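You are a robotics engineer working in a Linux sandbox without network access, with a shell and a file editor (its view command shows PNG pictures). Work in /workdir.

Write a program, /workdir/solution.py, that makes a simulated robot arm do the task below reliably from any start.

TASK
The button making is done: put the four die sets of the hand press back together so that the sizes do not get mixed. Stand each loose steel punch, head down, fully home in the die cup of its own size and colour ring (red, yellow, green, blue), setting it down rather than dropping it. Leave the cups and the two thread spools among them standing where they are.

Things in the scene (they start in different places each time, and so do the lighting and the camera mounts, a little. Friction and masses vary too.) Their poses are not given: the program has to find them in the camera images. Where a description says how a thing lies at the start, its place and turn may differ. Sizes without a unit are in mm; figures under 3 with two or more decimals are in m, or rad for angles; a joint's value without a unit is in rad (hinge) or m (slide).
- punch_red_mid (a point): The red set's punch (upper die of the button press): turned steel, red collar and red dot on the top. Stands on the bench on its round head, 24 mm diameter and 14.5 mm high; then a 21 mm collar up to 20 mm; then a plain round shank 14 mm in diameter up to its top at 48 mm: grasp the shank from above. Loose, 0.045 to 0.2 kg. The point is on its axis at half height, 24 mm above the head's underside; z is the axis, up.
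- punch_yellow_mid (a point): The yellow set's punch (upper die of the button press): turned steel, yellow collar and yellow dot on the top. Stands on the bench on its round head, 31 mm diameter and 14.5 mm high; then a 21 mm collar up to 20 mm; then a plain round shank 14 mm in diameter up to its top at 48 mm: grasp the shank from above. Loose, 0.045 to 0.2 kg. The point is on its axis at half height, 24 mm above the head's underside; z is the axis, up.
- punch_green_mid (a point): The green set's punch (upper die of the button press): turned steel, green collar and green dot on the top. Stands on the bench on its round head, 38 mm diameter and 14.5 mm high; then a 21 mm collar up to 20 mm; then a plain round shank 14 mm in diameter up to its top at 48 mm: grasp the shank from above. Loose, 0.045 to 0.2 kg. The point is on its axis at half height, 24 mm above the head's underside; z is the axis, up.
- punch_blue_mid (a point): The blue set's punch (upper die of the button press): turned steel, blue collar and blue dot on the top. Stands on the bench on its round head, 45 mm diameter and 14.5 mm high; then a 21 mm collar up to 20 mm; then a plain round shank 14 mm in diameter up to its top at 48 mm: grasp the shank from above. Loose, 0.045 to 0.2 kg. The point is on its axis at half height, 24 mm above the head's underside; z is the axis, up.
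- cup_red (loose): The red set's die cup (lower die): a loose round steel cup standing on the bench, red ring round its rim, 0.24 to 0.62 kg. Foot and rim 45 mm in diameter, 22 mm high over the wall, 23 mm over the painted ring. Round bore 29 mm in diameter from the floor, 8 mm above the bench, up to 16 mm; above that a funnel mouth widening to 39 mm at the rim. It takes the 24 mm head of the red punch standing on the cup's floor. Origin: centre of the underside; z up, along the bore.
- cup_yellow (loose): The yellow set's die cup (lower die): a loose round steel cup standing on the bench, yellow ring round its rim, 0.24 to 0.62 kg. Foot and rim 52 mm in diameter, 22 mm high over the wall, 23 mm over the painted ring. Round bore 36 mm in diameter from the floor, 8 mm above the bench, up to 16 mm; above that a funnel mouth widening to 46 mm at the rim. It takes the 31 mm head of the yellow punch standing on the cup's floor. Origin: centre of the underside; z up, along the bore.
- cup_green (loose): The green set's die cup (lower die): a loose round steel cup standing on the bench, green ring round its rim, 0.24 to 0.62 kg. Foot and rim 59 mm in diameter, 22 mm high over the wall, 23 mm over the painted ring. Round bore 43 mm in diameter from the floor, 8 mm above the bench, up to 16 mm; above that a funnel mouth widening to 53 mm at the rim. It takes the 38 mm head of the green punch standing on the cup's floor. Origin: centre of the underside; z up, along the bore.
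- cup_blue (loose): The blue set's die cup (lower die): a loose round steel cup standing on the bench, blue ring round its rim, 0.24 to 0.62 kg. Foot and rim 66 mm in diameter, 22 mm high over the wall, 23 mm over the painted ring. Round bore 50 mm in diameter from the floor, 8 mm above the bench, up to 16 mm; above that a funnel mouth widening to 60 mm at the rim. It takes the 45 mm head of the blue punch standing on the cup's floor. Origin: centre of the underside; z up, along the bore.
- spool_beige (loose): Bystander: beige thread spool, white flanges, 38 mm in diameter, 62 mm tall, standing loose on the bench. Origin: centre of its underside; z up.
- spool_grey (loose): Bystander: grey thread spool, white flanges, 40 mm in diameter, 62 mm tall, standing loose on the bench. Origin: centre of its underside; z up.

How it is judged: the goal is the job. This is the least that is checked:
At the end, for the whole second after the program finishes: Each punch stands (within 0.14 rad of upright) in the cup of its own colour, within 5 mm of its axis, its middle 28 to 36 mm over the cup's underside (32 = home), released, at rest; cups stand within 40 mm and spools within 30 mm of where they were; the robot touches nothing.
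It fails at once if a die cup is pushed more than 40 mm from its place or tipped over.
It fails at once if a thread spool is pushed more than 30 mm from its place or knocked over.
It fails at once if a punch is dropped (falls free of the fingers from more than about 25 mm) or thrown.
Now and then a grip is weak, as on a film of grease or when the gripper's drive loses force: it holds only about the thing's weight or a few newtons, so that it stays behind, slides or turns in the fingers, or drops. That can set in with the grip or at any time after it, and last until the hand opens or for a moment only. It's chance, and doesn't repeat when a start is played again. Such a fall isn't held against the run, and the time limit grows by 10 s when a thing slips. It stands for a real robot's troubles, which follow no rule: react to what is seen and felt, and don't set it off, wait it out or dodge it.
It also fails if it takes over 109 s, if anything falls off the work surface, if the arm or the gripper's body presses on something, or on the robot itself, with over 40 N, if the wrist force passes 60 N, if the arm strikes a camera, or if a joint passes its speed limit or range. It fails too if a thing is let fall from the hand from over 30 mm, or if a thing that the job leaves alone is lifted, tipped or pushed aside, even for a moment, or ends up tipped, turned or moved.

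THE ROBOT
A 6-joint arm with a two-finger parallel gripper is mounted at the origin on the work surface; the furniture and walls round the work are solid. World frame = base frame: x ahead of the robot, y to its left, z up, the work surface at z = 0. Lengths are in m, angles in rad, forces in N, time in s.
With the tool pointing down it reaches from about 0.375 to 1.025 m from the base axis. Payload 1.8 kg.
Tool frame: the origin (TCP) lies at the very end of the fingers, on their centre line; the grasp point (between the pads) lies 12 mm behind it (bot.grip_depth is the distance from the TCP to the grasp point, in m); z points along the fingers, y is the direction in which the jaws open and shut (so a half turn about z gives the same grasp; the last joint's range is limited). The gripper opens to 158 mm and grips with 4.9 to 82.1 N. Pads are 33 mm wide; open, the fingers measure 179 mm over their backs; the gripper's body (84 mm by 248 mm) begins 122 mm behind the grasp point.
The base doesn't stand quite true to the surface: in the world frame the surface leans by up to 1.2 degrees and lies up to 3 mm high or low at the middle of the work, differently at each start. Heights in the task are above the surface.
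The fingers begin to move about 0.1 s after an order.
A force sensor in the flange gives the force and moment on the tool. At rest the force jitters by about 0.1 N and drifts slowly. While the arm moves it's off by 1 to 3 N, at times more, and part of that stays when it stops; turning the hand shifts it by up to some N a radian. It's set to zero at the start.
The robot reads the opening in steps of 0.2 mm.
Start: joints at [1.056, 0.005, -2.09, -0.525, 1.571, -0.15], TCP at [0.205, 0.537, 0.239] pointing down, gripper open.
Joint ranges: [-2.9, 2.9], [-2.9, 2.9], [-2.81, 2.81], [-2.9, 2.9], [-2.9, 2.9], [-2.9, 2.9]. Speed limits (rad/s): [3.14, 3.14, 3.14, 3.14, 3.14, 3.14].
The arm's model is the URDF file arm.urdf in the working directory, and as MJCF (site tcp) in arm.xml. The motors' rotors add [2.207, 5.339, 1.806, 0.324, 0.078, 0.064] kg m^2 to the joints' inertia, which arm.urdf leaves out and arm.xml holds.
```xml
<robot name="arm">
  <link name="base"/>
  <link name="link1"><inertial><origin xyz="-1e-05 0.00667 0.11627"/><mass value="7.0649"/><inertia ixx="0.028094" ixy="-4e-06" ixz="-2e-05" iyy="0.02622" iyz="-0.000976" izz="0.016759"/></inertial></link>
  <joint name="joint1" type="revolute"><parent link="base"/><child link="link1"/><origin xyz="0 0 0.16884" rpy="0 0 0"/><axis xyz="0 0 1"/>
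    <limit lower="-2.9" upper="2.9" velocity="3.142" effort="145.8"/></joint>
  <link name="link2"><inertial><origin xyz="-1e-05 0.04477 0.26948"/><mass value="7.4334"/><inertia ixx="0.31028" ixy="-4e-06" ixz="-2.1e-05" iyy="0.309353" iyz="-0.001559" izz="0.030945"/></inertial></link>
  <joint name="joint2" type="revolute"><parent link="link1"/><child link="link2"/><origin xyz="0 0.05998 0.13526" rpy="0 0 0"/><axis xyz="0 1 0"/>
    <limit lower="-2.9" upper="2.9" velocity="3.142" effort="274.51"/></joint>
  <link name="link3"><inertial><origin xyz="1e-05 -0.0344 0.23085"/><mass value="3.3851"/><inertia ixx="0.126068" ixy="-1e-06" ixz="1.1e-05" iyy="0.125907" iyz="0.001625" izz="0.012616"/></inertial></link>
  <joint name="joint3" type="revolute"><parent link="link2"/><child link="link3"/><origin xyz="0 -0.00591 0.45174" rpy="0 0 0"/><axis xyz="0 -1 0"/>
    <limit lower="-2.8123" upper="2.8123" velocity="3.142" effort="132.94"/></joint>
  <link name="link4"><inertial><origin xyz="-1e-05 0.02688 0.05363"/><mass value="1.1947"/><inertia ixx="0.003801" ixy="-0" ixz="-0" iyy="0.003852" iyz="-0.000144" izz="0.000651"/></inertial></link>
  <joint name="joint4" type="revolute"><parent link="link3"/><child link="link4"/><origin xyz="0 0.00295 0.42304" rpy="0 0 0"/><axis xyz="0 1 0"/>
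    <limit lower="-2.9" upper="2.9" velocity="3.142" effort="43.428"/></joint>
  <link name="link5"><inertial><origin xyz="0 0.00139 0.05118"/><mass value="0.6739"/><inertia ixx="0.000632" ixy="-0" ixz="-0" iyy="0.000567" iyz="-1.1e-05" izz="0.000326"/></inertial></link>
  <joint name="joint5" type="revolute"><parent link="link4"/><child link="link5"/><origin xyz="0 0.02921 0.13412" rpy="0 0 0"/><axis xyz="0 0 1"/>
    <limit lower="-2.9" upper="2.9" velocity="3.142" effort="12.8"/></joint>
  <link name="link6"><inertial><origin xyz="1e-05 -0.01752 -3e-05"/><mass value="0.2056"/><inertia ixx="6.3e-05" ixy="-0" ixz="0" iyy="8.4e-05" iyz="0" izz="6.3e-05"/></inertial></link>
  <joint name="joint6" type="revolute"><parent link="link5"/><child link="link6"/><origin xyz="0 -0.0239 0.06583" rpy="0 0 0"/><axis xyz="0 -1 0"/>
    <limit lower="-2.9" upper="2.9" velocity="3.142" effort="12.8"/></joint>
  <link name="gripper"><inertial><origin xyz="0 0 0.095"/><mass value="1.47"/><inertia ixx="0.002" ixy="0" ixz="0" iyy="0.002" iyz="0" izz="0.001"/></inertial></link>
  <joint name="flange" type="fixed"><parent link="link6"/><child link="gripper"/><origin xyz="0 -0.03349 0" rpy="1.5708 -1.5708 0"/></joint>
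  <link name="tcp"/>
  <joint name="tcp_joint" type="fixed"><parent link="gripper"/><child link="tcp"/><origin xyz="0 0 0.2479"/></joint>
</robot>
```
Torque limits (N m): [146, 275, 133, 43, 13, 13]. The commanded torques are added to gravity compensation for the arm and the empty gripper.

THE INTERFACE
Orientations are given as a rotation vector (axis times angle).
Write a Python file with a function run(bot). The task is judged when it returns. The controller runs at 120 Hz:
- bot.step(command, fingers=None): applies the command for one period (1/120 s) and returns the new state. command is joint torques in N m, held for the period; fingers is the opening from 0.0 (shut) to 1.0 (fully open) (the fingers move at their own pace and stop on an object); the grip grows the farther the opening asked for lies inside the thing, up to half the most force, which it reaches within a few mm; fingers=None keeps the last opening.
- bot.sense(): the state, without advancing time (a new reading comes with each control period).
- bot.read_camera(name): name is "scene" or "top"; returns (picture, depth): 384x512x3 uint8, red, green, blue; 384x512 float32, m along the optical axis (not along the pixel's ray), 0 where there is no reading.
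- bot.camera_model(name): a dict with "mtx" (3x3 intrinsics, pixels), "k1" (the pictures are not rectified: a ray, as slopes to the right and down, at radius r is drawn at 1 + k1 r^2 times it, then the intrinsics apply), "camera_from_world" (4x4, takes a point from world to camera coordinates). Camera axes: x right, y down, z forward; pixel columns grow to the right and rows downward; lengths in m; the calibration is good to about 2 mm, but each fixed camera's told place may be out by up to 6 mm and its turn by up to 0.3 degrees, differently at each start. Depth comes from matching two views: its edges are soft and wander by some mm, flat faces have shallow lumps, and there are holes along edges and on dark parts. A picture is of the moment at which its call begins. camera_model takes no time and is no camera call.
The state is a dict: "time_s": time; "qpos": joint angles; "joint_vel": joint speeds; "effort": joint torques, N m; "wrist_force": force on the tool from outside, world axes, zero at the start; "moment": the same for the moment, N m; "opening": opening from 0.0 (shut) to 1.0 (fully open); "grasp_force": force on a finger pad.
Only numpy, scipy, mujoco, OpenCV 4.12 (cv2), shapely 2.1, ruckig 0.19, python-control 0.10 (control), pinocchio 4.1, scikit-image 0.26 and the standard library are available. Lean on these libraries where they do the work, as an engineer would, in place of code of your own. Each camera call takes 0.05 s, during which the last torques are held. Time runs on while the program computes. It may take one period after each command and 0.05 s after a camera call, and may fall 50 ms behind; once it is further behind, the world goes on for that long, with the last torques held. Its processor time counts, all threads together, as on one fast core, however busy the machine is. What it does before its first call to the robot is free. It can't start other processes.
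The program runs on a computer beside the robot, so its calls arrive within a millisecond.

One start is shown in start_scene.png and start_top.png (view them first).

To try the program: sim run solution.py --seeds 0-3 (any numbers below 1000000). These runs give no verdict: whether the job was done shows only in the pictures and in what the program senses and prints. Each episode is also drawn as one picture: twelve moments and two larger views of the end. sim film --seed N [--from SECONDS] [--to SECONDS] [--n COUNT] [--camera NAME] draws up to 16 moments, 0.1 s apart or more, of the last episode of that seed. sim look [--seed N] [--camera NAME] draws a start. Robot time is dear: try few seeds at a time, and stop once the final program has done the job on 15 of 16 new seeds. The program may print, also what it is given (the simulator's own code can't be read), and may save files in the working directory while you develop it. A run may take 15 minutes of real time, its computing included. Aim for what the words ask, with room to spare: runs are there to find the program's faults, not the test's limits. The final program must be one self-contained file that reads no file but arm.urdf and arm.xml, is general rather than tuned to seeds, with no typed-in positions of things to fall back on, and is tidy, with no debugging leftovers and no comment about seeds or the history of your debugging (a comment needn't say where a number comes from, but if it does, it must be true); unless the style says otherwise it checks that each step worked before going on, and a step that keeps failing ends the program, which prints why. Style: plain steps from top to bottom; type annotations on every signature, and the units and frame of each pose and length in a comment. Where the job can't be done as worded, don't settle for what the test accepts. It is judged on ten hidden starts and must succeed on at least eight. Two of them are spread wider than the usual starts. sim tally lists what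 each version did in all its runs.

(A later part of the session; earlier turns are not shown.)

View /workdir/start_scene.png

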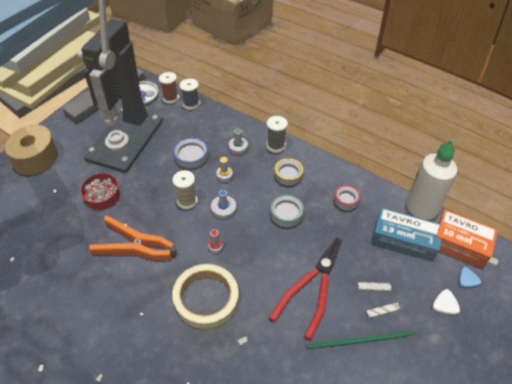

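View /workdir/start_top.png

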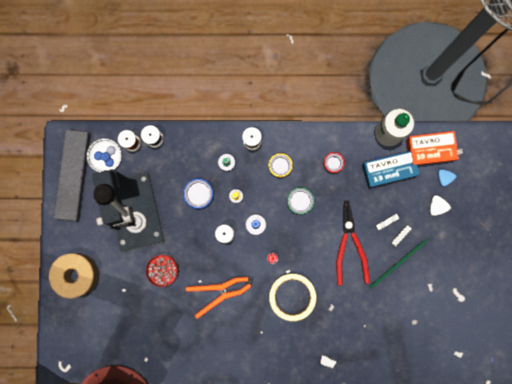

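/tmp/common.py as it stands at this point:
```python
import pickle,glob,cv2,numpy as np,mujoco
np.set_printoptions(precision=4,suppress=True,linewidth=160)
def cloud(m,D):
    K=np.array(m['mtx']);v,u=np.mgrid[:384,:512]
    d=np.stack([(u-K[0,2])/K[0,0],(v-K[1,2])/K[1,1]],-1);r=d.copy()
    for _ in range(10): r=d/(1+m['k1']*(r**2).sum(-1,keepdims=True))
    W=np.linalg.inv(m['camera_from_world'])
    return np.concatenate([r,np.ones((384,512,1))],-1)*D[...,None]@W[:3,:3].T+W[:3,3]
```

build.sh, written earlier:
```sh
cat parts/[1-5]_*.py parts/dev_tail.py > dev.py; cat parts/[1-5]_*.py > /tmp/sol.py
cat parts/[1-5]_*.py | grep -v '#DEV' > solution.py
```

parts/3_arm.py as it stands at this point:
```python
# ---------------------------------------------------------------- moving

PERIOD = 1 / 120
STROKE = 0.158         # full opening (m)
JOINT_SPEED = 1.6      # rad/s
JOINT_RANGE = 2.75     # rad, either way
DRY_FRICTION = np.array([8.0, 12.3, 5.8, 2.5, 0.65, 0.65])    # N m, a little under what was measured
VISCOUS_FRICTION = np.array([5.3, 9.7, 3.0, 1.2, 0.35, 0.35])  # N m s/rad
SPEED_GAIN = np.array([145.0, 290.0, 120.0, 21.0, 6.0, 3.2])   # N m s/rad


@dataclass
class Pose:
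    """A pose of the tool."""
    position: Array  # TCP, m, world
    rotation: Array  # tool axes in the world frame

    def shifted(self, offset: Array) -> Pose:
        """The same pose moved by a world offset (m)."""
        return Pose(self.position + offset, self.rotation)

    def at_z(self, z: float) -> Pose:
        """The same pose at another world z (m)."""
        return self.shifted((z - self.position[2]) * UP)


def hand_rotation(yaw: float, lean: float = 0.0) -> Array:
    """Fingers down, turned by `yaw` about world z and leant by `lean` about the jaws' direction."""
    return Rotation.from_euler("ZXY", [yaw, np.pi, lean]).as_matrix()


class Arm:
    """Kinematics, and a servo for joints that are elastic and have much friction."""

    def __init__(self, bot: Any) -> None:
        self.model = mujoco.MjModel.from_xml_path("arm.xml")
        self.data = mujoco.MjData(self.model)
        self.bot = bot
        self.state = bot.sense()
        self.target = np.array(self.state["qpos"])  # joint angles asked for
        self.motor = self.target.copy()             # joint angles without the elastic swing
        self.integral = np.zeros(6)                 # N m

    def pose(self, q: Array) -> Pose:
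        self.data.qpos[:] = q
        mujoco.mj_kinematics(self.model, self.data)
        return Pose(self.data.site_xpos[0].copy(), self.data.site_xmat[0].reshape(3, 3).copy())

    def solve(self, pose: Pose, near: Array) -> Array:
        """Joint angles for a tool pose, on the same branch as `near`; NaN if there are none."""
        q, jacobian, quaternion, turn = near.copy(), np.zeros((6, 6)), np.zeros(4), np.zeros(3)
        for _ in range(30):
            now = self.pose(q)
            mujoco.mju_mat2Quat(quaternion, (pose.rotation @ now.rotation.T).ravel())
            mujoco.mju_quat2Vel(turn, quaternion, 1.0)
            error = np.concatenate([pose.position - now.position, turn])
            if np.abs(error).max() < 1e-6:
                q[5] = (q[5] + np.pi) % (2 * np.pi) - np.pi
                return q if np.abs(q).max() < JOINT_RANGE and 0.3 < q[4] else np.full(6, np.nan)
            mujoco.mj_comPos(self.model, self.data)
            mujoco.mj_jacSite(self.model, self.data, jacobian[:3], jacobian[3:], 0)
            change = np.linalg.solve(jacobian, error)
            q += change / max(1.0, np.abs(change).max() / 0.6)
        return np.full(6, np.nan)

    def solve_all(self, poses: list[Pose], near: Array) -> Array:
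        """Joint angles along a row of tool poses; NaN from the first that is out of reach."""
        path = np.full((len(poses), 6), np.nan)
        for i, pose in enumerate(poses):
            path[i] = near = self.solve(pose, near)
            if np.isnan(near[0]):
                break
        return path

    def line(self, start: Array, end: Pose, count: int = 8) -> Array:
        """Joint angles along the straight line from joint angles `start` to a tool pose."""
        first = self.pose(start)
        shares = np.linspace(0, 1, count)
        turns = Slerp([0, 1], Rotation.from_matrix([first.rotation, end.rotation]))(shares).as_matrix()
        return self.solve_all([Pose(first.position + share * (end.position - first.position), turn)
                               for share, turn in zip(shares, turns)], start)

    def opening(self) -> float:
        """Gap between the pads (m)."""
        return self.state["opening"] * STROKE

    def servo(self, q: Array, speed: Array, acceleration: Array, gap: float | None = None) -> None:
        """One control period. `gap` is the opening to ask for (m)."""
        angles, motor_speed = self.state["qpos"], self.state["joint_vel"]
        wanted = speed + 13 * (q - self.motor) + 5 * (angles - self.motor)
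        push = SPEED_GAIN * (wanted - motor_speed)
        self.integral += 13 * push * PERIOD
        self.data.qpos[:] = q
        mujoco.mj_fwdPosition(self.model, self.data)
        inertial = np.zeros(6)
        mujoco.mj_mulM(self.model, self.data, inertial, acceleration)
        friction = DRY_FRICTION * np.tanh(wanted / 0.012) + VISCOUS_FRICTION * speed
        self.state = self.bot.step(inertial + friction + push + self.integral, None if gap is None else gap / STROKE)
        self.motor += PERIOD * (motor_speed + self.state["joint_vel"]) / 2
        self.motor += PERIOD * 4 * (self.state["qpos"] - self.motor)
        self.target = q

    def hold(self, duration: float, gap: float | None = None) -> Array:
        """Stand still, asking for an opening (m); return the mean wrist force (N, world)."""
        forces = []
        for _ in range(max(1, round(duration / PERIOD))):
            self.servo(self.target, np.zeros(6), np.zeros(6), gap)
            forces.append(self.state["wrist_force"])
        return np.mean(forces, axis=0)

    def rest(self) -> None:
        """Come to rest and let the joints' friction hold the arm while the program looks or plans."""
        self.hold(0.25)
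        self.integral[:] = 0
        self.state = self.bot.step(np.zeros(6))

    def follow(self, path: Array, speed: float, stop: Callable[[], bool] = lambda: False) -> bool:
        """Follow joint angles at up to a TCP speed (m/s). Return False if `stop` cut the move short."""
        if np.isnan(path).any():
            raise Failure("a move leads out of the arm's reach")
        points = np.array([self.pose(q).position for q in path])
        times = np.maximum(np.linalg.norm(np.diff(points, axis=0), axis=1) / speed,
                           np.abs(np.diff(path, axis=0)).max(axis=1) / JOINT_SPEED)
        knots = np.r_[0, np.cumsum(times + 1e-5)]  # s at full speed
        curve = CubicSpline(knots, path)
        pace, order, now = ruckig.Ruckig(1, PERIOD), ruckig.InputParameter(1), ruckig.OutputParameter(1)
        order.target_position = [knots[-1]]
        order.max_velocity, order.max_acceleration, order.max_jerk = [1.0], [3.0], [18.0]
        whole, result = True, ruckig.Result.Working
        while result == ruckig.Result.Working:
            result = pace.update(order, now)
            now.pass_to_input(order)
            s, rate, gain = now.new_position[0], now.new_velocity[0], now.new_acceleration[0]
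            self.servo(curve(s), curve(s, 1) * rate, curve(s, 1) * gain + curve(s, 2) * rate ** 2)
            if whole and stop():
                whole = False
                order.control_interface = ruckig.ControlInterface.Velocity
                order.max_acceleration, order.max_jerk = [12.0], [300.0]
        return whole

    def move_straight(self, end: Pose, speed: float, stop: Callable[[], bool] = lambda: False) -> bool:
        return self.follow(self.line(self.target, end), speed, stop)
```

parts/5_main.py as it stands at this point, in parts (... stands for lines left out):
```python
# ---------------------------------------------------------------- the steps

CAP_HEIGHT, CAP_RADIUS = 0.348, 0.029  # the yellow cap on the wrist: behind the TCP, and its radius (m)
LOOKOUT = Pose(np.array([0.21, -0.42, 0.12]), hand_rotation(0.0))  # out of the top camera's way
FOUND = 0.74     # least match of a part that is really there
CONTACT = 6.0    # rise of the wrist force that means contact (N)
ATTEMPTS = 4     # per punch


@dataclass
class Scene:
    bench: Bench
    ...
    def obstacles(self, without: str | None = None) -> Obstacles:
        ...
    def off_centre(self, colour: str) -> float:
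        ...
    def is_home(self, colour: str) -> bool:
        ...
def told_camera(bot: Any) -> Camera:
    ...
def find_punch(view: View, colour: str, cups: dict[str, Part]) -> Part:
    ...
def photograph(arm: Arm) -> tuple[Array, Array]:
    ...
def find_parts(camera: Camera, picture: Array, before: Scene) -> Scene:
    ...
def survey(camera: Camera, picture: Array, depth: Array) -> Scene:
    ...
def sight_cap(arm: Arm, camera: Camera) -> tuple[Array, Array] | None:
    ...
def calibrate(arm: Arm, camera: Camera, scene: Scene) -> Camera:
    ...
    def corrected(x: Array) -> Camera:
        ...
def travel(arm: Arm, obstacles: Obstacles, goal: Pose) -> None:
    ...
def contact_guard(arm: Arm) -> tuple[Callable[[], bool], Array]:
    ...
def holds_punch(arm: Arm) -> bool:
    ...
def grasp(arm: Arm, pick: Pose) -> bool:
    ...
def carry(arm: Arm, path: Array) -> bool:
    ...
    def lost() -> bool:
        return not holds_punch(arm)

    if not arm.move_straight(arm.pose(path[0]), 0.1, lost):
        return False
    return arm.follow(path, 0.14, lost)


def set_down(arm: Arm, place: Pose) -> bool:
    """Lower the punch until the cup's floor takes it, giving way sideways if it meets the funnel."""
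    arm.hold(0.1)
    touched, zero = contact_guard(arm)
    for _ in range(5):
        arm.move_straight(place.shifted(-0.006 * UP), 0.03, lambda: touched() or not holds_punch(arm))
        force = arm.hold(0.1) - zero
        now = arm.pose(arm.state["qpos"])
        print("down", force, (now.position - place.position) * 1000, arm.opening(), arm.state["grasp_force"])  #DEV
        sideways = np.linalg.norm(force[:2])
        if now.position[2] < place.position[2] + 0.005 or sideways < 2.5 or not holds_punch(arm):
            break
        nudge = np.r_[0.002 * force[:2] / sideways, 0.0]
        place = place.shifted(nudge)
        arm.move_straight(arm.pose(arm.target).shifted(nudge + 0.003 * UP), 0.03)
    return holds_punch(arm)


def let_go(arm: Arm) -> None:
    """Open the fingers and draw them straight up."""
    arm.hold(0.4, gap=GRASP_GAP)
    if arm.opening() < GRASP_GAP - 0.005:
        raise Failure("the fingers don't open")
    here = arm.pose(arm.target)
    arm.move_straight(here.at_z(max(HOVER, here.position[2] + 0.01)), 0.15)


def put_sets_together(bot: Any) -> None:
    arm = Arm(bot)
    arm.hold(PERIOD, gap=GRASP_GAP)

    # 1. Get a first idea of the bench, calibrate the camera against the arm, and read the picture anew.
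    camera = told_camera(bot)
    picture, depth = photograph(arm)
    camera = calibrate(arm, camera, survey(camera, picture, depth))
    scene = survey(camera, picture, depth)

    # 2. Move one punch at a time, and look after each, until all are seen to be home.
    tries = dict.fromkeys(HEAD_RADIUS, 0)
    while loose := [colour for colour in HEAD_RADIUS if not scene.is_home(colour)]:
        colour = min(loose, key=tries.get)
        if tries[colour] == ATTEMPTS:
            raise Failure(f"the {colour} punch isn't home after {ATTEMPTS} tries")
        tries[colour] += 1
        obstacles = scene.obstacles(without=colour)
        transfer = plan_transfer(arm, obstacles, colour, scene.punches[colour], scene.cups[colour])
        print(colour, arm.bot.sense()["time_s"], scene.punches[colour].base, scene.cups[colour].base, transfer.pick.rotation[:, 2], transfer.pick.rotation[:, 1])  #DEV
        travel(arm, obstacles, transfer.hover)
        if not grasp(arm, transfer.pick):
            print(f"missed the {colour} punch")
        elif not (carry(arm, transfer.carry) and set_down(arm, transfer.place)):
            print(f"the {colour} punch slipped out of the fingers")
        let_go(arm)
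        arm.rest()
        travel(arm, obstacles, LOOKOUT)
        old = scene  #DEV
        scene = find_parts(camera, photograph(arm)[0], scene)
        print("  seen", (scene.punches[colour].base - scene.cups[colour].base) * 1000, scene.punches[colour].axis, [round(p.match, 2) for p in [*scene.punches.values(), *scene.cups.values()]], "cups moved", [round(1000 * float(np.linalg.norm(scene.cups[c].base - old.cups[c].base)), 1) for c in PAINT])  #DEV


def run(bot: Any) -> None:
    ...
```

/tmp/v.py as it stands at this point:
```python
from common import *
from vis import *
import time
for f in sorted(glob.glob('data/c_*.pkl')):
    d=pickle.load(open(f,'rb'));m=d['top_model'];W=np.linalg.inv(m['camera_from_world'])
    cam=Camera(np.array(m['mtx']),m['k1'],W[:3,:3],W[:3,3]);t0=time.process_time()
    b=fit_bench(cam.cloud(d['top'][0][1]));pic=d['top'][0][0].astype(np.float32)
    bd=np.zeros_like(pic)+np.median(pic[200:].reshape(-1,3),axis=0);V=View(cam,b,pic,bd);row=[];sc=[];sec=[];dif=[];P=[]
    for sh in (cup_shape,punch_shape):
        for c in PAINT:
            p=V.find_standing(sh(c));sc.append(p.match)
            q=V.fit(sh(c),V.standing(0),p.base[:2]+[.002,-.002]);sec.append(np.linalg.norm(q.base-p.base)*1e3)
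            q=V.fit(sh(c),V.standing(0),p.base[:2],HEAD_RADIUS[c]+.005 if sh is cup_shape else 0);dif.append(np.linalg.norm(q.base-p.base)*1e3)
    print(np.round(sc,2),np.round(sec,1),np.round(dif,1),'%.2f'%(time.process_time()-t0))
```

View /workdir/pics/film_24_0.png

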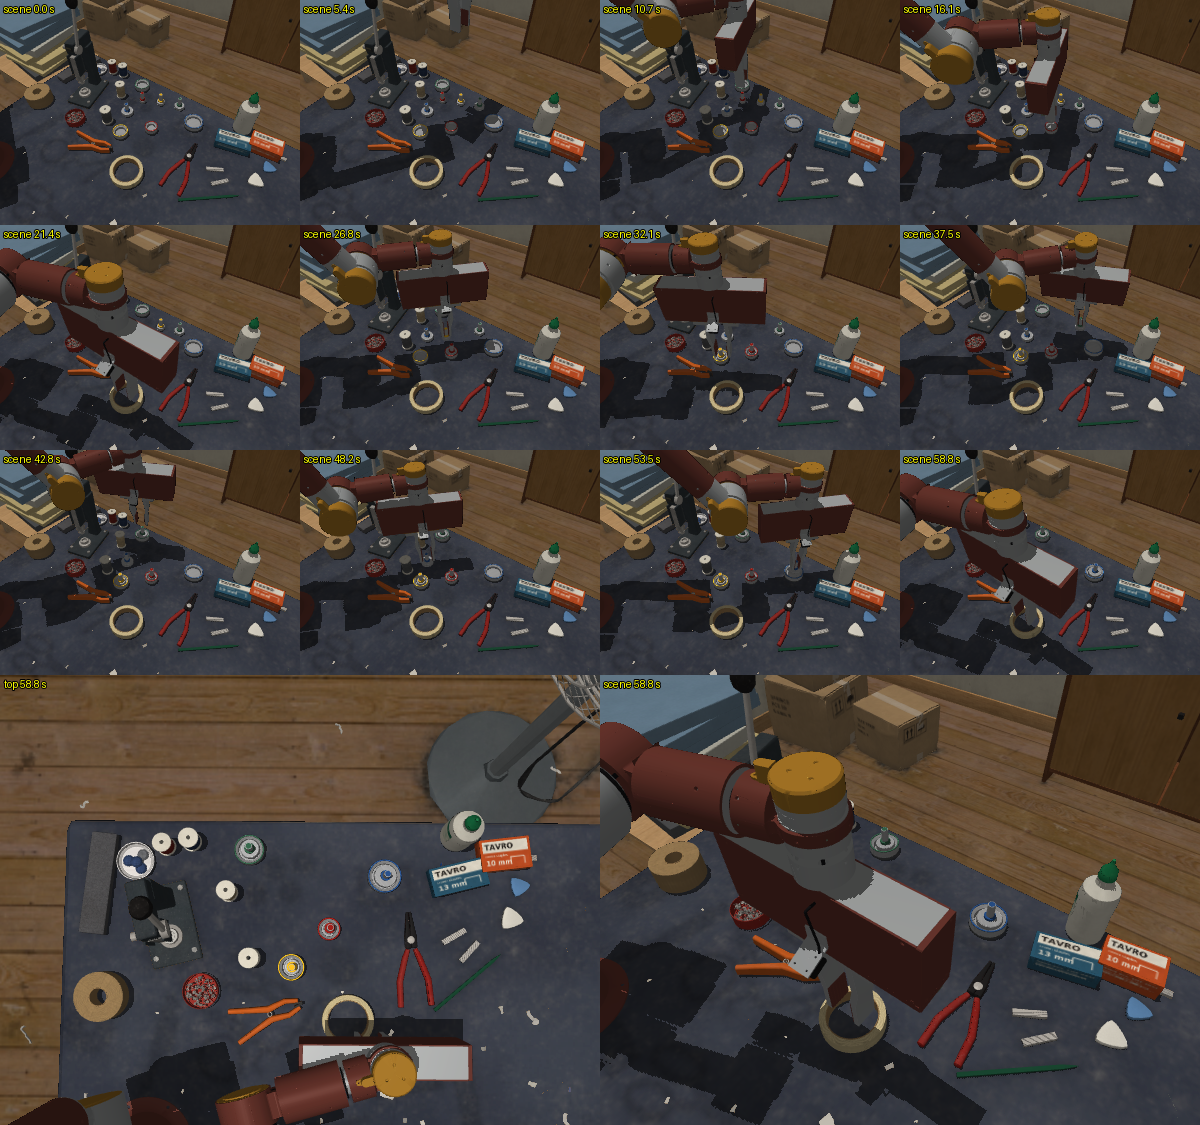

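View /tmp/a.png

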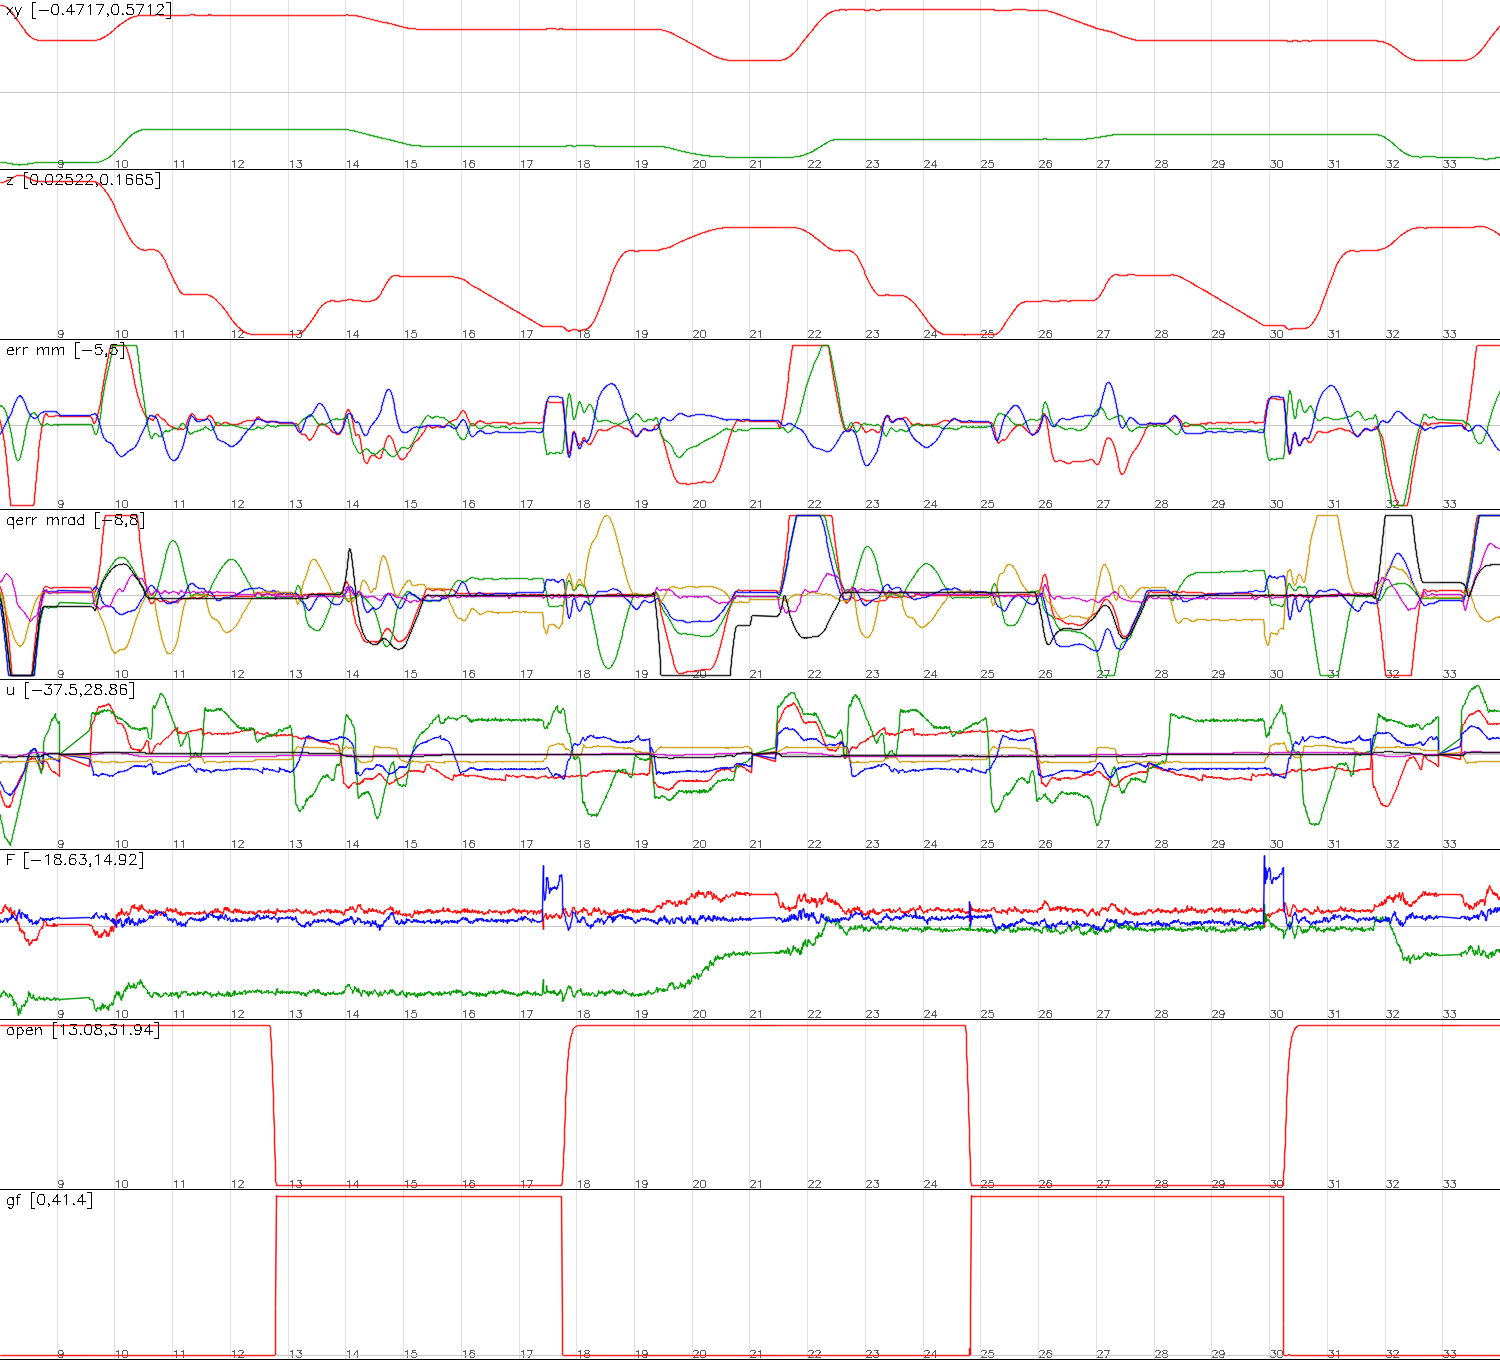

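```bash
cd /workdir; python3 - <<'E'
s=open('parts/3_arm.py').read()
s=s.replace("13 * (q - self.motor)","13 * (self.target - self.motor)")
open('parts/3_arm.py','w').write(s)
s=open('parts/5_main.py').read()
s=s.replace("CONTACT = 6.0 ","CONTACT = 4.5 ")
a=s.index("def set_down");b=s.index("def let_go")
s=s[:a]+'''def set_down(arm: Arm, place: Pose) -> bool:
    """Lower the punch until the cup's floor takes it, giving way sideways if it meets the funnel."""
    touched, zero = contact_guard(arm)

    def halt() -> bool:
        return touched() or not holds_punch(arm)

    for _ in range(5):
        if arm.move_straight(place.shifted(0.003 * UP), 0.035, halt):
            arm.move_straight(place.shifted(-0.006 * UP), 0.01, halt)
        force = arm.hold(0.1) - zero
        now = arm.pose(arm.state["qpos"])
        print("down", force, (now.position - place.position) * 1000, arm.opening(), arm.state["grasp_force"])  #DEV
        sideways = np.linalg.norm(force[:2])
        if now.position[2] < place.position[2] + 0.005 or sideways < 2.5 or not holds_punch(arm):
            break
        nudge = np.r_[0.002 * force[:2] / sideways, 0.0]
        place = place.shifted(nudge)
        arm.move_straight(arm.pose(arm.target).shifted(nudge + 0.003 * UP), 0.03)
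    return holds_punch(arm)


'''+s[b:]
s=s.replace("[round(p.match, 2) for p in [*scene.punches.values(), *scene.cups.values()]]","np.array([p.match for p in [*scene.punches.values(), *scene.cups.values()]])")
open('parts/5_main.py','w').write(s)
E
sh build.sh; sim run dev.py --seeds 4,11,20,7 | grep -v "cap \["
```

```text
seed 4: ran (59.87 s, 1.58 s of it while the program computed)
  peaks (forces smoothed over 0.04 s; joint_speed as a share of its limit): {'wrist_N': 10.62, 'joint_speed': 0.51}
  printed:
    sensed level 0.0010276890107300384 [-0.014 -0.003]
    calib [ 0.141 -3.505  4.025  1.359 -2.111  9.601] [ 0.021  0.035 -0.06  -0.034 -0.168 -0.152  0.197  0.108]
    sensed level 0.01090459432554397 [-0.011 -0.003]
    red 9.575 [ 0.539 -0.121 -0.001] [ 0.551 -0.308 -0.001] [ 0.149  0.36  -0.921] [-0.924  0.383  0.   ]
    grasp 0.013234051178109957 40.93697240576148 [0.01  0.012 0.055]
    down [-0.461  0.194  6.544] [ 1.331 -0.529  0.107] 0.013234051178109957 40.96962746232748
      seen [ 1.181 -2.282  7.994] [0. 0. 1.] [0.97  0.949 0.929 0.923 0.899 0.884 0.875 0.882] cups moved [0.9, 0.0, 0.1, 0.2]
    yellow 22.9083 [ 0.424 -0.305  0.001] [ 0.472 -0.237 -0.   ] [ 0. -0. -1.] [ 0.383 -0.924  0.   ]
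    grasp 0.013081935647327085 41.01745485328138 [ 0.044 -0.19   0.19 ]
    down [-0.324  0.816  7.344] [ 1.45  -0.956 -0.022] 0.013081935647327085 41.018033903092146
      seen [ 1.86  -0.327  7.981] [0. 0. 1.] [0.971 0.931 0.929 0.922 0.902 0.882 0.874 0.882] cups moved [0.0, 0.0, 0.0, 0.0]
    green 34.425 [ 0.485 -0.386  0.   ] [ 0.378 -0.375  0.001] [ 0. -0. -1.] [ 0.383 -0.924  0.   ]
    grasp 0.013081935647327085 41.04228003881872 [ 0.16  -0.087  0.213]
    down [ 0.337 -0.209  2.554] [ 0.483 -0.617  0.308] 0.013081935647327085 41.04236681945622
      seen [ 0.156 -1.315  8.002] [0. 0. 1.] [0.97  0.931 0.926 0.921 0.9   0.882 0.873 0.882] cups moved [0.0, 0.0, 0.0, 0.0]
    blue 45.7167 [ 0.394 -0.23   0.001] [ 0.547 -0.456 -0.   ] [ 0. -0. -1.] [ 0.383 -0.924  0.   ]
    grasp 0.013081935647327085 41.04937800206244 [ 0.127 -0.146  0.153]
    down [-1.103  1.903  8.061] [ 0.979 -0.82   0.136] 0.013081935647327085 41.07502710074186
      seen [ 1.712 -2.1    7.987] [0. 0. 1.] [0.97  0.93  0.924 0.929 0.899 0.882 0.87  0.879] cups moved [0.0, 0.0, 0.0, 0.0]
    all four punches are home
    data/r_1799222843512.pkl
seed 11: ran (59.49 s, 1.53 s of it while the program computed)
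  peaks (forces smoothed over 0.04 s; joint_speed as a share of its limit): {'wrist_N': 12.87, 'joint_speed': 0.51}
  printed:
    sensed level 0.002503493730840959 [ 0.006 -0.006]
    calib [ 0.801 -4.089 -1.139  2.897  0.061  5.988] [ 0.006  0.026  0.292 -0.183 -0.348 -0.157  0.041  0.262]
    sensed level 0.009019341931915842 [ 0.01  -0.005]
    red 9.5083 [ 0.599 -0.36   0.001] [ 0.511 -0.194 -0.   ] [-0. -0. -1.] [-0.924 -0.383  0.   ]
    grasp 0.013081935647327085 41.01075276732445 [0.027 0.011 0.072]
    down [-1.083  0.635  7.966] [ 1.503 -0.844 -0.202] 0.013081935647327085 41.032055485993624
      seen [1.867 0.014 8.018] [0. 0. 1.] [0.966 0.943 0.862 0.917 0.896 0.894 0.815 0.844] cups moved [0.2, 0.0, 0.8, 0.2]
    yellow 22.5083 [ 0.434 -0.381 -0.   ] [ 0.563 -0.255  0.001] [ 0. -0. -1.] [ 0.383 -0.924  0.   ]
    grasp 0.013081935647327085 41.036388371139765 [ 0.167 -0.117  0.225]
    down [-0.949  0.633  8.069] [ 1.464 -0.87  -0.379] 0.013081935647327085 41.04623663239181
      seen [ 1.711 -1.392  8.023] [0. 0. 1.] [0.966 0.919 0.863 0.916 0.896 0.9   0.818 0.844] cups moved [0.0, 0.2, 0.1, 0.0]
    green 35.0 [ 0.405 -0.294 -0.001] [ 0.353 -0.389 -0.001] [ 0. -0. -1.] [ 0.707 -0.707  0.   ]
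    grasp 0.013081935647327085 41.04518182575703 [ 0.089 -0.077  0.117]
    down [-1.352  1.317  9.025] [ 0.821 -1.325  0.245] 0.013081935647327085 41.05013212189078
      seen [ 0.115 -1.914  8.01 ] [0. 0. 1.] [0.966 0.919 0.841 0.916 0.896 0.899 0.82  0.842] cups moved [0.0, 0.0, 0.4, 0.0]
    blue 46.2833 [ 0.482 -0.3   -0.   ] [ 0.544 -0.422  0.001] [ 0. -0. -1.] [ 0.383 -0.924  0.   ]
    grasp 0.013081935647327085 41.049545193091035 [ 0.196 -0.051  0.198]
    down [-1.822  1.654  8.534] [ 1.021 -0.923  0.199] 0.013081935647327085 41.05217018164694
      seen [ 0.714 -1.979  8.016] [0. 0. 1.] [0.965 0.919 0.842 0.9   0.893 0.898 0.817 0.844] cups moved [0.0, 0.0, 0.1, 0.2]
    all four punches are home
    data/r_1799222843516.pkl
seed 20: ran (47.98 s, 1.47 s of it while the program computed)
  peaks (forces smoothed over 0.04 s; joint_speed as a share of its limit): {'wrist_N': 11.59, 'joint_speed': 0.51}
  printed:
    sensed level 0.013285258945708135 [ 0.012 -0.016]
    calib [ 4.111 -2.273 -0.816 -0.542  1.28   1.71 ] [ 0.044  0.029  0.087 -0.128 -0.109 -0.015 -0.065  0.092]
    sensed level 0.01502274967831745 [ 0.014 -0.012]
    red 9.3833 [ 0.336 -0.286 -0.002] [ 0.42  -0.245 -0.001] [-0. -0. -1.] [-1. -0.  0.]
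    grasp 0.013081935647327085 41.04449928738177 [ 0.137 -0.152  0.137]
    down [-0.715  0.685  8.2  ] [ 1.313 -1.05  -0.198] 0.013081935647327085 41.04505349881947
      seen [ 1.786 -0.049  8.026] [0. 0. 1.] [0.948 0.941 0.829 0.893 0.871 0.826 0.753 0.798] cups moved [0.2, 0.0, 0.5, 0.3]
    yellow 21.5417 [ 0.339 -0.392 -0.001] [ 0.507 -0.3    0.   ] [ 0. -0. -1.] [ 0.383 -0.924  0.   ]
    grasp 0.013081935647327085 41.034990744665265 [ 0.155 -0.087  0.146]
    down [-1.299  0.507  7.608] [ 1.09  -0.986 -0.453] 0.013081935647327085 41.03825518861413
      seen [ 1.701 -0.032  8.024] [0. 0. 1.] [0.948 0.898 0.83  0.892 0.87  0.823 0.757 0.796] cups moved [0.0, 0.3, 0.1, 0.0]
    green 33.7167 [ 0.484 -0.413  0.001] [ 0.555 -0.227  0.   ] [ 0. -0. -1.] [ 0.383 -0.924  0.   ]
    grasp 0.013081935647327085 41.048927111551166 [ 0.144 -0.126  0.237]
    down [-1.49   0.727  8.622] [ 1.298 -0.919 -0.232] 0.013081935647327085 41.055996995419264
    stopped: the green punch can't be found
    data/r_1799222843511.pkl
seed 7: ran (59.21 s, 1.62 s of it while the program computed)
  peaks (forces smoothed over 0.04 s; joint_speed as a share of its limit): {'wrist_N': 9.25, 'joint_speed': 0.51}
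  printed:
    sensed level -0.0024468952831464314 [0.015 0.018]
    calib [-0.803  3.617 -3.763  3.981  1.323  4.827] [-0.025 -0.07   0.113 -0.177 -0.216 -0.008  0.14   0.289]
    sensed level 0.0019653034097511556 [0.011 0.016]
    red 9.675 [ 0.471 -0.257  0.001] [ 0.486 -0.165  0.003] [-0.076  0.184 -0.98 ] [-0.924 -0.383  0.   ]
    grasp 0.013081935647327085 40.973535887897015 [0.071 0.024 0.136]
    down [-0.208  0.249  3.331] [ 0.724 -0.355 -0.013] 0.013081935647327085 40.98136022686958
      seen [1.981 0.485 8.03 ] [0. 0. 1.] [0.947 0.964 0.926 0.95  0.92  0.942 0.876 0.912] cups moved [0.0, 0.0, 0.2, 0.0]
    yellow 21.7583 [ 0.337 -0.421 -0.003] [ 0.547 -0.461 -0.001] [ 0. -0. -1.] [ 0.383 -0.924  0.   ]
    grasp 0.013081935647327085 40.94649435952306 [ 0.088 -0.017  0.097]
    down [-0.004  0.534  1.324] [ 0.314 -0.336 -0.29 ] 0.013081935647327085 40.946624893695116
      seen [ 1.902 -1.052  8.004] [0. 0. 1.] [0.947 0.931 0.926 0.949 0.92  0.942 0.876 0.912] cups moved [0.0, 0.0, 0.0, 0.0]
    green 34.175 [ 0.383 -0.22   0.001] [ 0.578 -0.203  0.003] [ 0.184  0.076 -0.98 ] [ 0.383 -0.924  0.   ]
    grasp 0.013081935647327085 41.03683392517269 [ 0.229 -0.18   0.23 ]
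    down [-0.584 -0.093  6.011] [ 1.162 -0.417  2.426] 0.013081935647327085 41.06424640864134
      seen [ 1.734 -0.594  8.01 ] [0. 0. 1.] [0.947 0.93  0.888 0.949 0.92  0.941 0.873 0.911] cups moved [0.0, 0.0, 0.0, 0.0]
    blue 46.3833 [ 0.541 -0.351  0.001] [ 0.471 -0.421 -0.001] [ 0. -0. -1.] [ 0.383 -0.924  0.   ]
    grasp 0.013081935647327085 41.022059535607696 [ 0.078 -0.184  0.199]
    down [-1.223  0.875  7.521] [ 0.834 -0.991  0.273] 0.013081935647327085 41.06073293834925
      seen [ 0.69  -2.198  7.972] [0. 0. 1.] [0.948 0.93  0.887 0.943 0.919 0.941 0.874 0.911] cups moved [0.0, 0.0, 0.0, 0.0]
    all four punches are home
    data/r_1799222843520.pkl
seed 4 drawn, picture: /workdir/pics/film_28_4.png
seed 7 drawn, picture: /workdir/pics/film_28_7.png
seed 11 drawn, picture: /workdir/pics/film_28_11.png
seed 20 drawn, picture: /workdir/pics/film_28_20.png
4 run
```

```bash
cd /workdir; cat > /tmp/v.py <<'E'
from common import *
rows=[]
for f in ['data/r_1799222843511.pkl','data/r_1799222843516.pkl']:
    SC=pickle.load(open(f,'rb'))[2];rows.append(cv2.resize(SC[-1][1][110:290,130:380,::-1],None,fx=5,fy=5,interpolation=cv2.INTER_CUBIC))
cv2.imwrite('/tmp/T.png',np.vstack(rows))
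E
python3 /tmp/v.py
```

View /tmp/T.png

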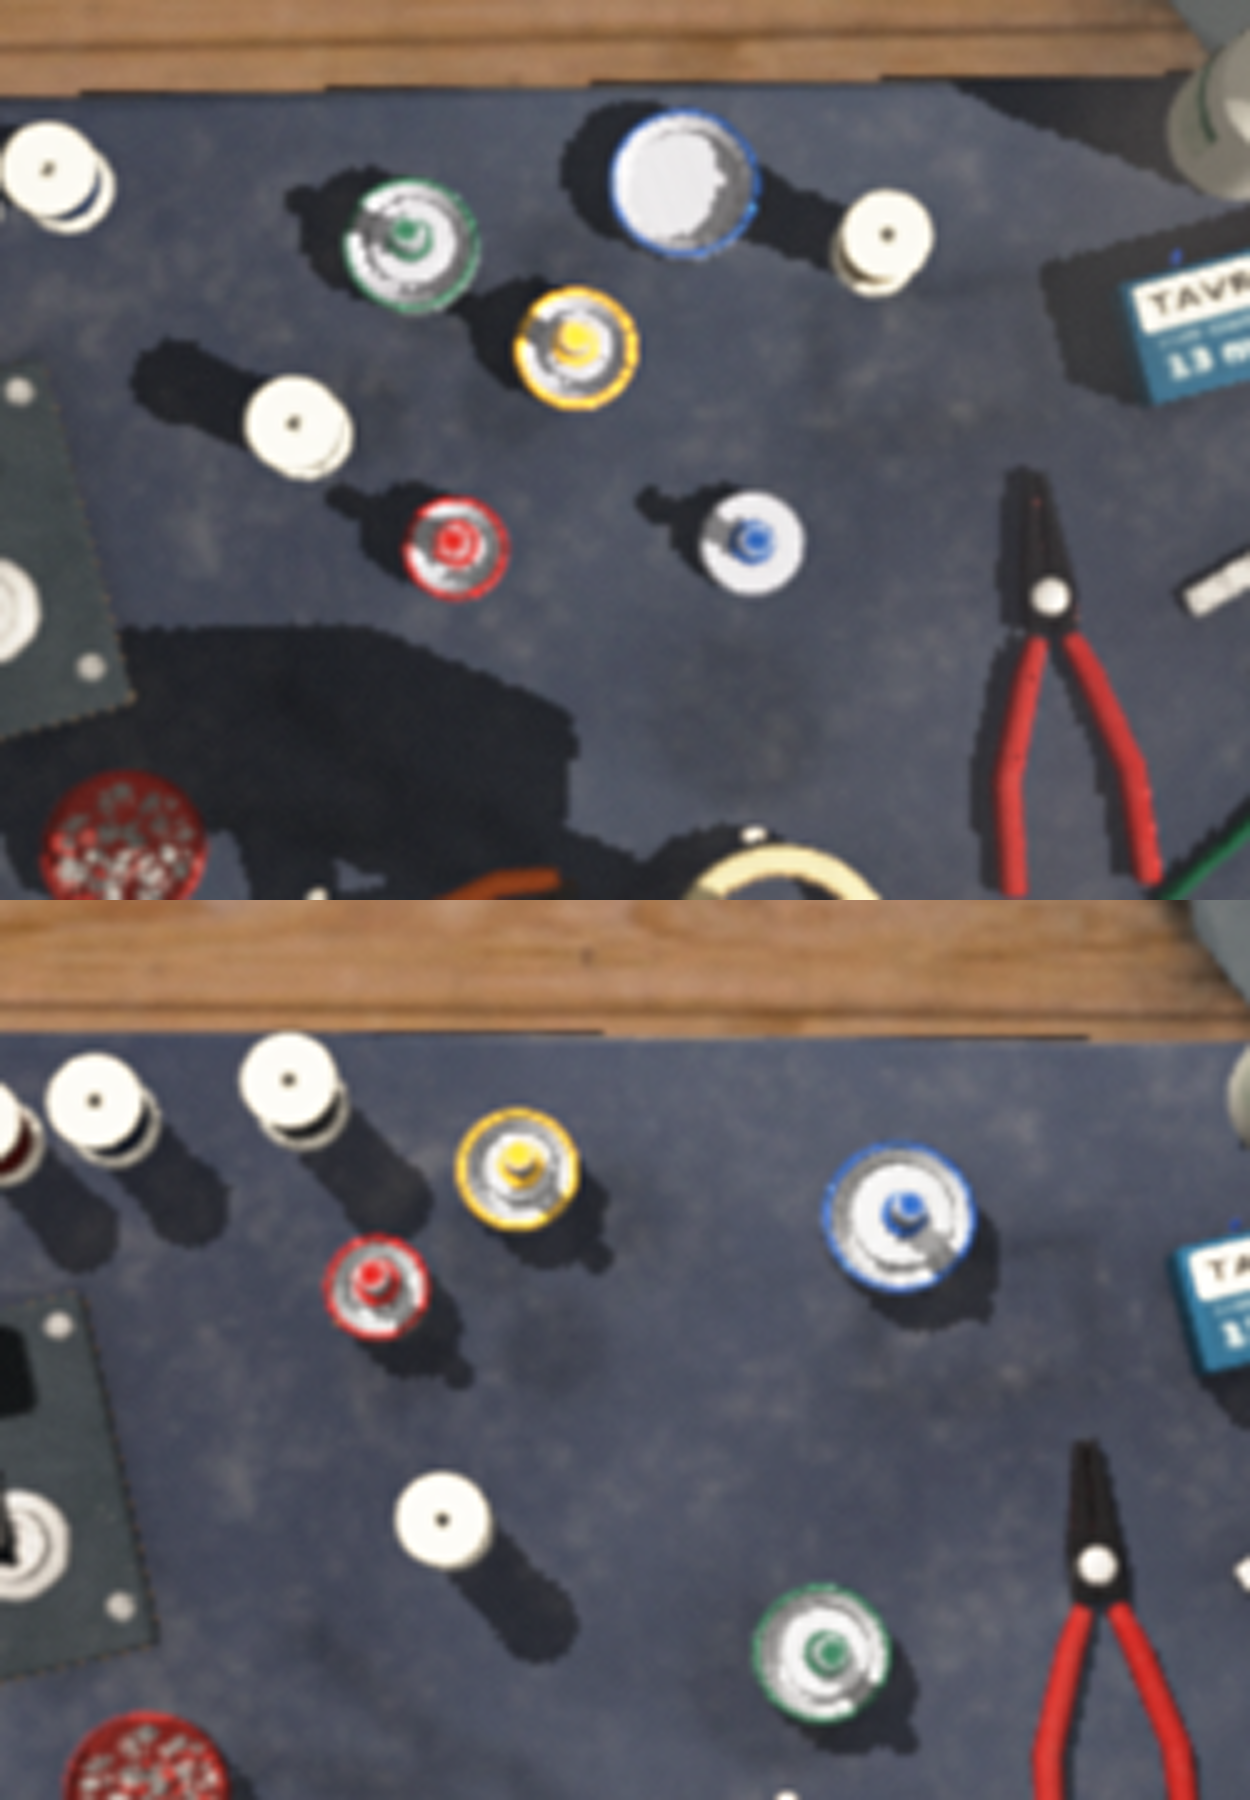

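```bash
cd /workdir; python3 - <<'E'
s=open('parts/5_main.py').read()
s=s.replace("CAP_RADIUS = 0.348","CAP_RADIUS = 0.344")
s=s.replace('''+ 0.003 * UP), 0.03)
    return holds_punch(arm)''','''+ 0.003 * UP), 0.03)
    arm.move_straight(arm.pose(arm.target).at_z(now.position[2]), 0.01)  # takes the strain out of the arm
    return holds_punch(arm)''')
open('parts/5_main.py','w').write(s)
E
sh build.sh; cat > parts/dev_drop.py <<'E'

def _run(bot):
    arm = Arm(bot); arm.hold(PERIOD, gap=GRASP_GAP)
    camera = told_camera(bot); picture, depth = photograph(arm)
    camera = calibrate(arm, camera, survey(camera, picture, depth)); scene = survey(camera, picture, depth)
    k = int(scene.cups['red'].base[0] * 1e5)
    for i, colour in enumerate(PAINT):
        off = [0.011, 0.017, HEAD_RADIUS[colour] + 0.006, HEAD_RADIUS[colour] + 0.014][(i + k) % 4]
        ob = scene.obstacles(colour); T = plan_transfer(arm, ob, colour, scene.punches[colour], scene.cups[colour])
        travel(arm, ob, T.hover); grasp(arm, T.pick)
        P = np.array([arm.pose(q).position for q in T.carry]); n = np.argmax(np.linalg.norm(P[:, :2] - P[-1, :2], axis=1) < off + .002)
        carry(arm, T.carry[:max(n + 1, 3)])
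        arm.move_straight(arm.pose(arm.target).at_z(T.place.position[2] + 0.0165), .05)
        print(colour, off); let_go(arm); scene.punches[colour] = Part(scene.cups[colour].base + 0.02 * UP, UP)
    arm.rest(); travel(arm, scene.obstacles(), LOOKOUT)
    try: find_parts(camera, photograph(arm)[0], scene)
    except Failure as e: print(e)
E
cat dev.py parts/dev_drop.py > drop.py; sim run drop.py --seeds 1,2,3 | grep -v -e "cap \[" -e sensed -e grasp
cat > /tmp/margin.py <<'E'
from common import *
import sol
from sol import *
cases=[]
for f in sorted(glob.glob('data/r_*.pkl'))[:5]:
    SC=pickle.load(open(f,'rb'))[2]
    for k in (2,len(SC)-1): cases.append((SC[k],k-1))
for f in sorted(glob.glob('data/c_*.pkl'))[::2]:
    d=pickle.load(open(f,'rb'));m=d['top_model'];W=np.linalg.inv(m['camera_from_world']);cam=Camera(np.array(m['mtx']),m['k1'],W[:3,:3],W[:3,3])
    sc=survey(cam,d['top'][0][0].astype(np.float32),d['top'][0][1]);cases.append(((vars(cam),d['top'][0][0],vars(sc.bench),None,{c:vars(p) for c,p in sc.cups.items()},{c:vars(p) for c,p in sc.punches.items()}),0))
for wl,off,wb,gr in ((.4,60,1,(60,165,105)),(.25,60,1,(60,165,105)),(.25,30,1,(80,165,115)),(.15,30,.8,(80,165,115)),(.25,60,.7,(80,165,115)),(.15,60,.7,(80,165,115))):
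    def feat(p):
        r,g,b=p[...,0],p[...,1],p[...,2];l=(r+g+b)/3+off
        return np.stack([wl*np.log(l),(r-g)/l,wb*((r+g)/2-b)/l],-1)
    sol.features=feat;PAINT['green']=gr;R={k:[[] for _ in range(4)] for k in ('cup','cupF','cupH','pun','punF','in','inF')}
    for (cam,pic,b,_,cups,pun),n in cases:
        pic=pic.astype(np.float32);V=View(Camera(**cam),Bench(**b),pic,np.zeros_like(pic)+np.median(pic[150:260,180:330].reshape(-1,3),axis=0))
        for i,c in enumerate(PAINT):
            for xy in V.search(cup_shape(c),Part(**cups[c]),3):
                p=V.fit(cup_shape(c),V.standing(0),xy);true=np.linalg.norm(p.base-cups[c]['base'])<.004
                if not(true and i<n):R['cup' if true else 'cupF'][i].append(p.match)
            R['cupH'][i].append(V.fit(cup_shape(c),V.standing(0),cups[c]['base'][:2],HEAD_RADIUS[c]+.0025).match)
        for c in PAINT:
            co,pa=window(V.camera,cups[c]['base'],pic);V.backdrop[pa]=draw(V.camera,cup_shape(c),Part(**cups[c]),co,V.backdrop[pa])[0]
        for i,c in enumerate(PAINT):
            R['in' if i<n else 'inF'][i].append(V.fit(punch_shape(c),V.standing(.008),cups[c]['base'][:2]).match)
            if i>=n:
                for xy in V.search(punch_shape(c),Part(**pun[c]),3):
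                    p=V.fit(punch_shape(c),V.standing(0),xy);R['pun' if np.linalg.norm(p.base-pun[c]['base'])<.004 else 'punF'][i].append(p.match)
    print(wl,off,wb,gr,{k:[round(float((max if k[-1]=='F' else min)(x)),2) for x in v] for k,v in R.items()})
E
OMP_NUM_THREADS=1 python3 /tmp/margin.py | grep -v sensed
```

```text
seed 1: ran (48.63 s, 1.28 s of it while the program computed)
  peaks (forces smoothed over 0.04 s; joint_speed as a share of its limit): {'wrist_N': 4.93, 'joint_speed': 0.51}
  printed:
    calib [-3.552 -2.119 -0.661  1.835 -2.538  2.853] [-0.032  0.023  0.128 -0.127 -0.175 -0.023  0.118  0.096]
    red 0.011
    yellow 0.017
    green 0.025
    blue 0.0365
    the red punch can't be found
    data/r_1799222946044.pkl
seed 2: ran (47.76 s, 1.3 s of it while the program computed)
  peaks (forces smoothed over 0.04 s; joint_speed as a share of its limit): {'wrist_N': 4.71, 'joint_speed': 0.51}
  printed:
    calib [-1.542  0.801 -0.399 -2.761  0.778 -1.661] [-0.022  0.012  0.193 -0.046 -0.231 -0.125  0.073  0.162]
    red 0.018000000000000002
    yellow 0.0295
    green 0.011
    blue 0.017
    the red punch can't be found
    data/r_1799222946048.pkl
seed 3: ran (41.18 s, 1.28 s of it while the program computed)
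  peaks (forces smoothed over 0.04 s; joint_speed as a share of its limit): {'wrist_N': 4.83, 'joint_speed': 0.51}
  printed:
    calib [ 3.814 -2.364 -1.609 -2.455  0.079 -1.295] [ 0.044  0.05   0.275 -0.242 -0.437 -0.163  0.08   0.321]
    red 0.011
    yellow 0.017
    green 0.025
    blue 0.0365
    the yellow punch can't be found
    data/r_1799222946042.pkl
seed 1 drawn, picture: /workdir/pics/film_31_1.png
seed 2 drawn, picture: /workdir/pics/film_31_2.png
seed 3 drawn, picture: /workdir/pics/film_31_3.png
3 run
0.4 60 1 (60, 165, 105) {'cup': [0.89, 0.84, 0.82, 0.85], 'cupF': [0.49, 0.51, 0.6, 0.61], 'cupH': [0.86, 0.82, 0.75, 0.8], 'pun': [0.93, 0.92, 0.82, 0.89], 'punF': [0.59, 0.67, 0.5, 0.51], 'in': [0.95, 0.9, 0.73, 0.9], 'inF': [0.01, 0.07, 0.1, 0.12]}
0.25 60 1 (60, 165, 105) {'cup': [0.9, 0.85, 0.83, 0.87], 'cupF': [0.42, 0.44, 0.46, 0.57], 'cupH': [0.88, 0.83, 0.79, 0.82], 'pun': [0.94, 0.92, 0.84, 0.89], 'punF': [0.61, 0.67, 0.49, 0.49], 'in': [0.95, 0.93, 0.84, 0.93], 'inF': [0.09, 0.1, 0.15, 0.13]}
0.25 30 1 (80, 165, 115) {'cup': [0.9, 0.85, 0.86, 0.87], 'cupF': [0.41, 0.45, 0.51, 0.58], 'cupH': [0.87, 0.82, 0.81, 0.82], 'pun': [0.94, 0.92, 0.87, 0.89], 'punF': [0.61, 0.68, 0.45, 0.53], 'in': [0.95, 0.93, 0.84, 0.93], 'inF': [0.09, 0.1, 0.15, 0.13]}
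0.15 30 0.8 (80, 165, 115) {'cup': [0.89, 0.84, 0.87, 0.87], 'cupF': [0.42, 0.42, 0.44, 0.56], 'cupH': [0.87, 0.81, 0.84, 0.83], 'pun': [0.95, 0.91, 0.9, 0.89], 'punF': [0.59, 0.63, 0.57, 0.53], 'in': [0.95, 0.93, 0.9, 0.93], 'inF': [0.23, 0.09, 0.21, 0.14]}
0.25 60 0.7 (80, 165, 115) {'cup': [0.9, 0.83, 0.86, 0.86], 'cupF': [0.4, 0.48, 0.54, 0.57], 'cupH': [0.87, 0.8, 0.81, 0.81], 'pun': [0.94, 0.91, 0.87, 0.9], 'punF': [0.49, 0.61, 0.51, 0.52], 'in': [0.95, 0.9, 0.83, 0.92], 'inF': [0.16, 0.06, 0.16, 0.13]}
0.15 60 0.7 (80, 165, 115) {'cup': [0.9, 0.84, 0.88, 0.87], 'cupF': [0.41, 0.42, 0.45, 0.55], 'cupH': [0.87, 0.81, 0.84, 0.83], 'pun': [0.94, 0.91, 0.9, 0.89], 'punF': [0.49, 0.6, 0.58, 0.55], 'in': [0.95, 0.92, 0.9, 0.93], 'inF': [0.26, 0.07, 0.21, 0.14]}
```

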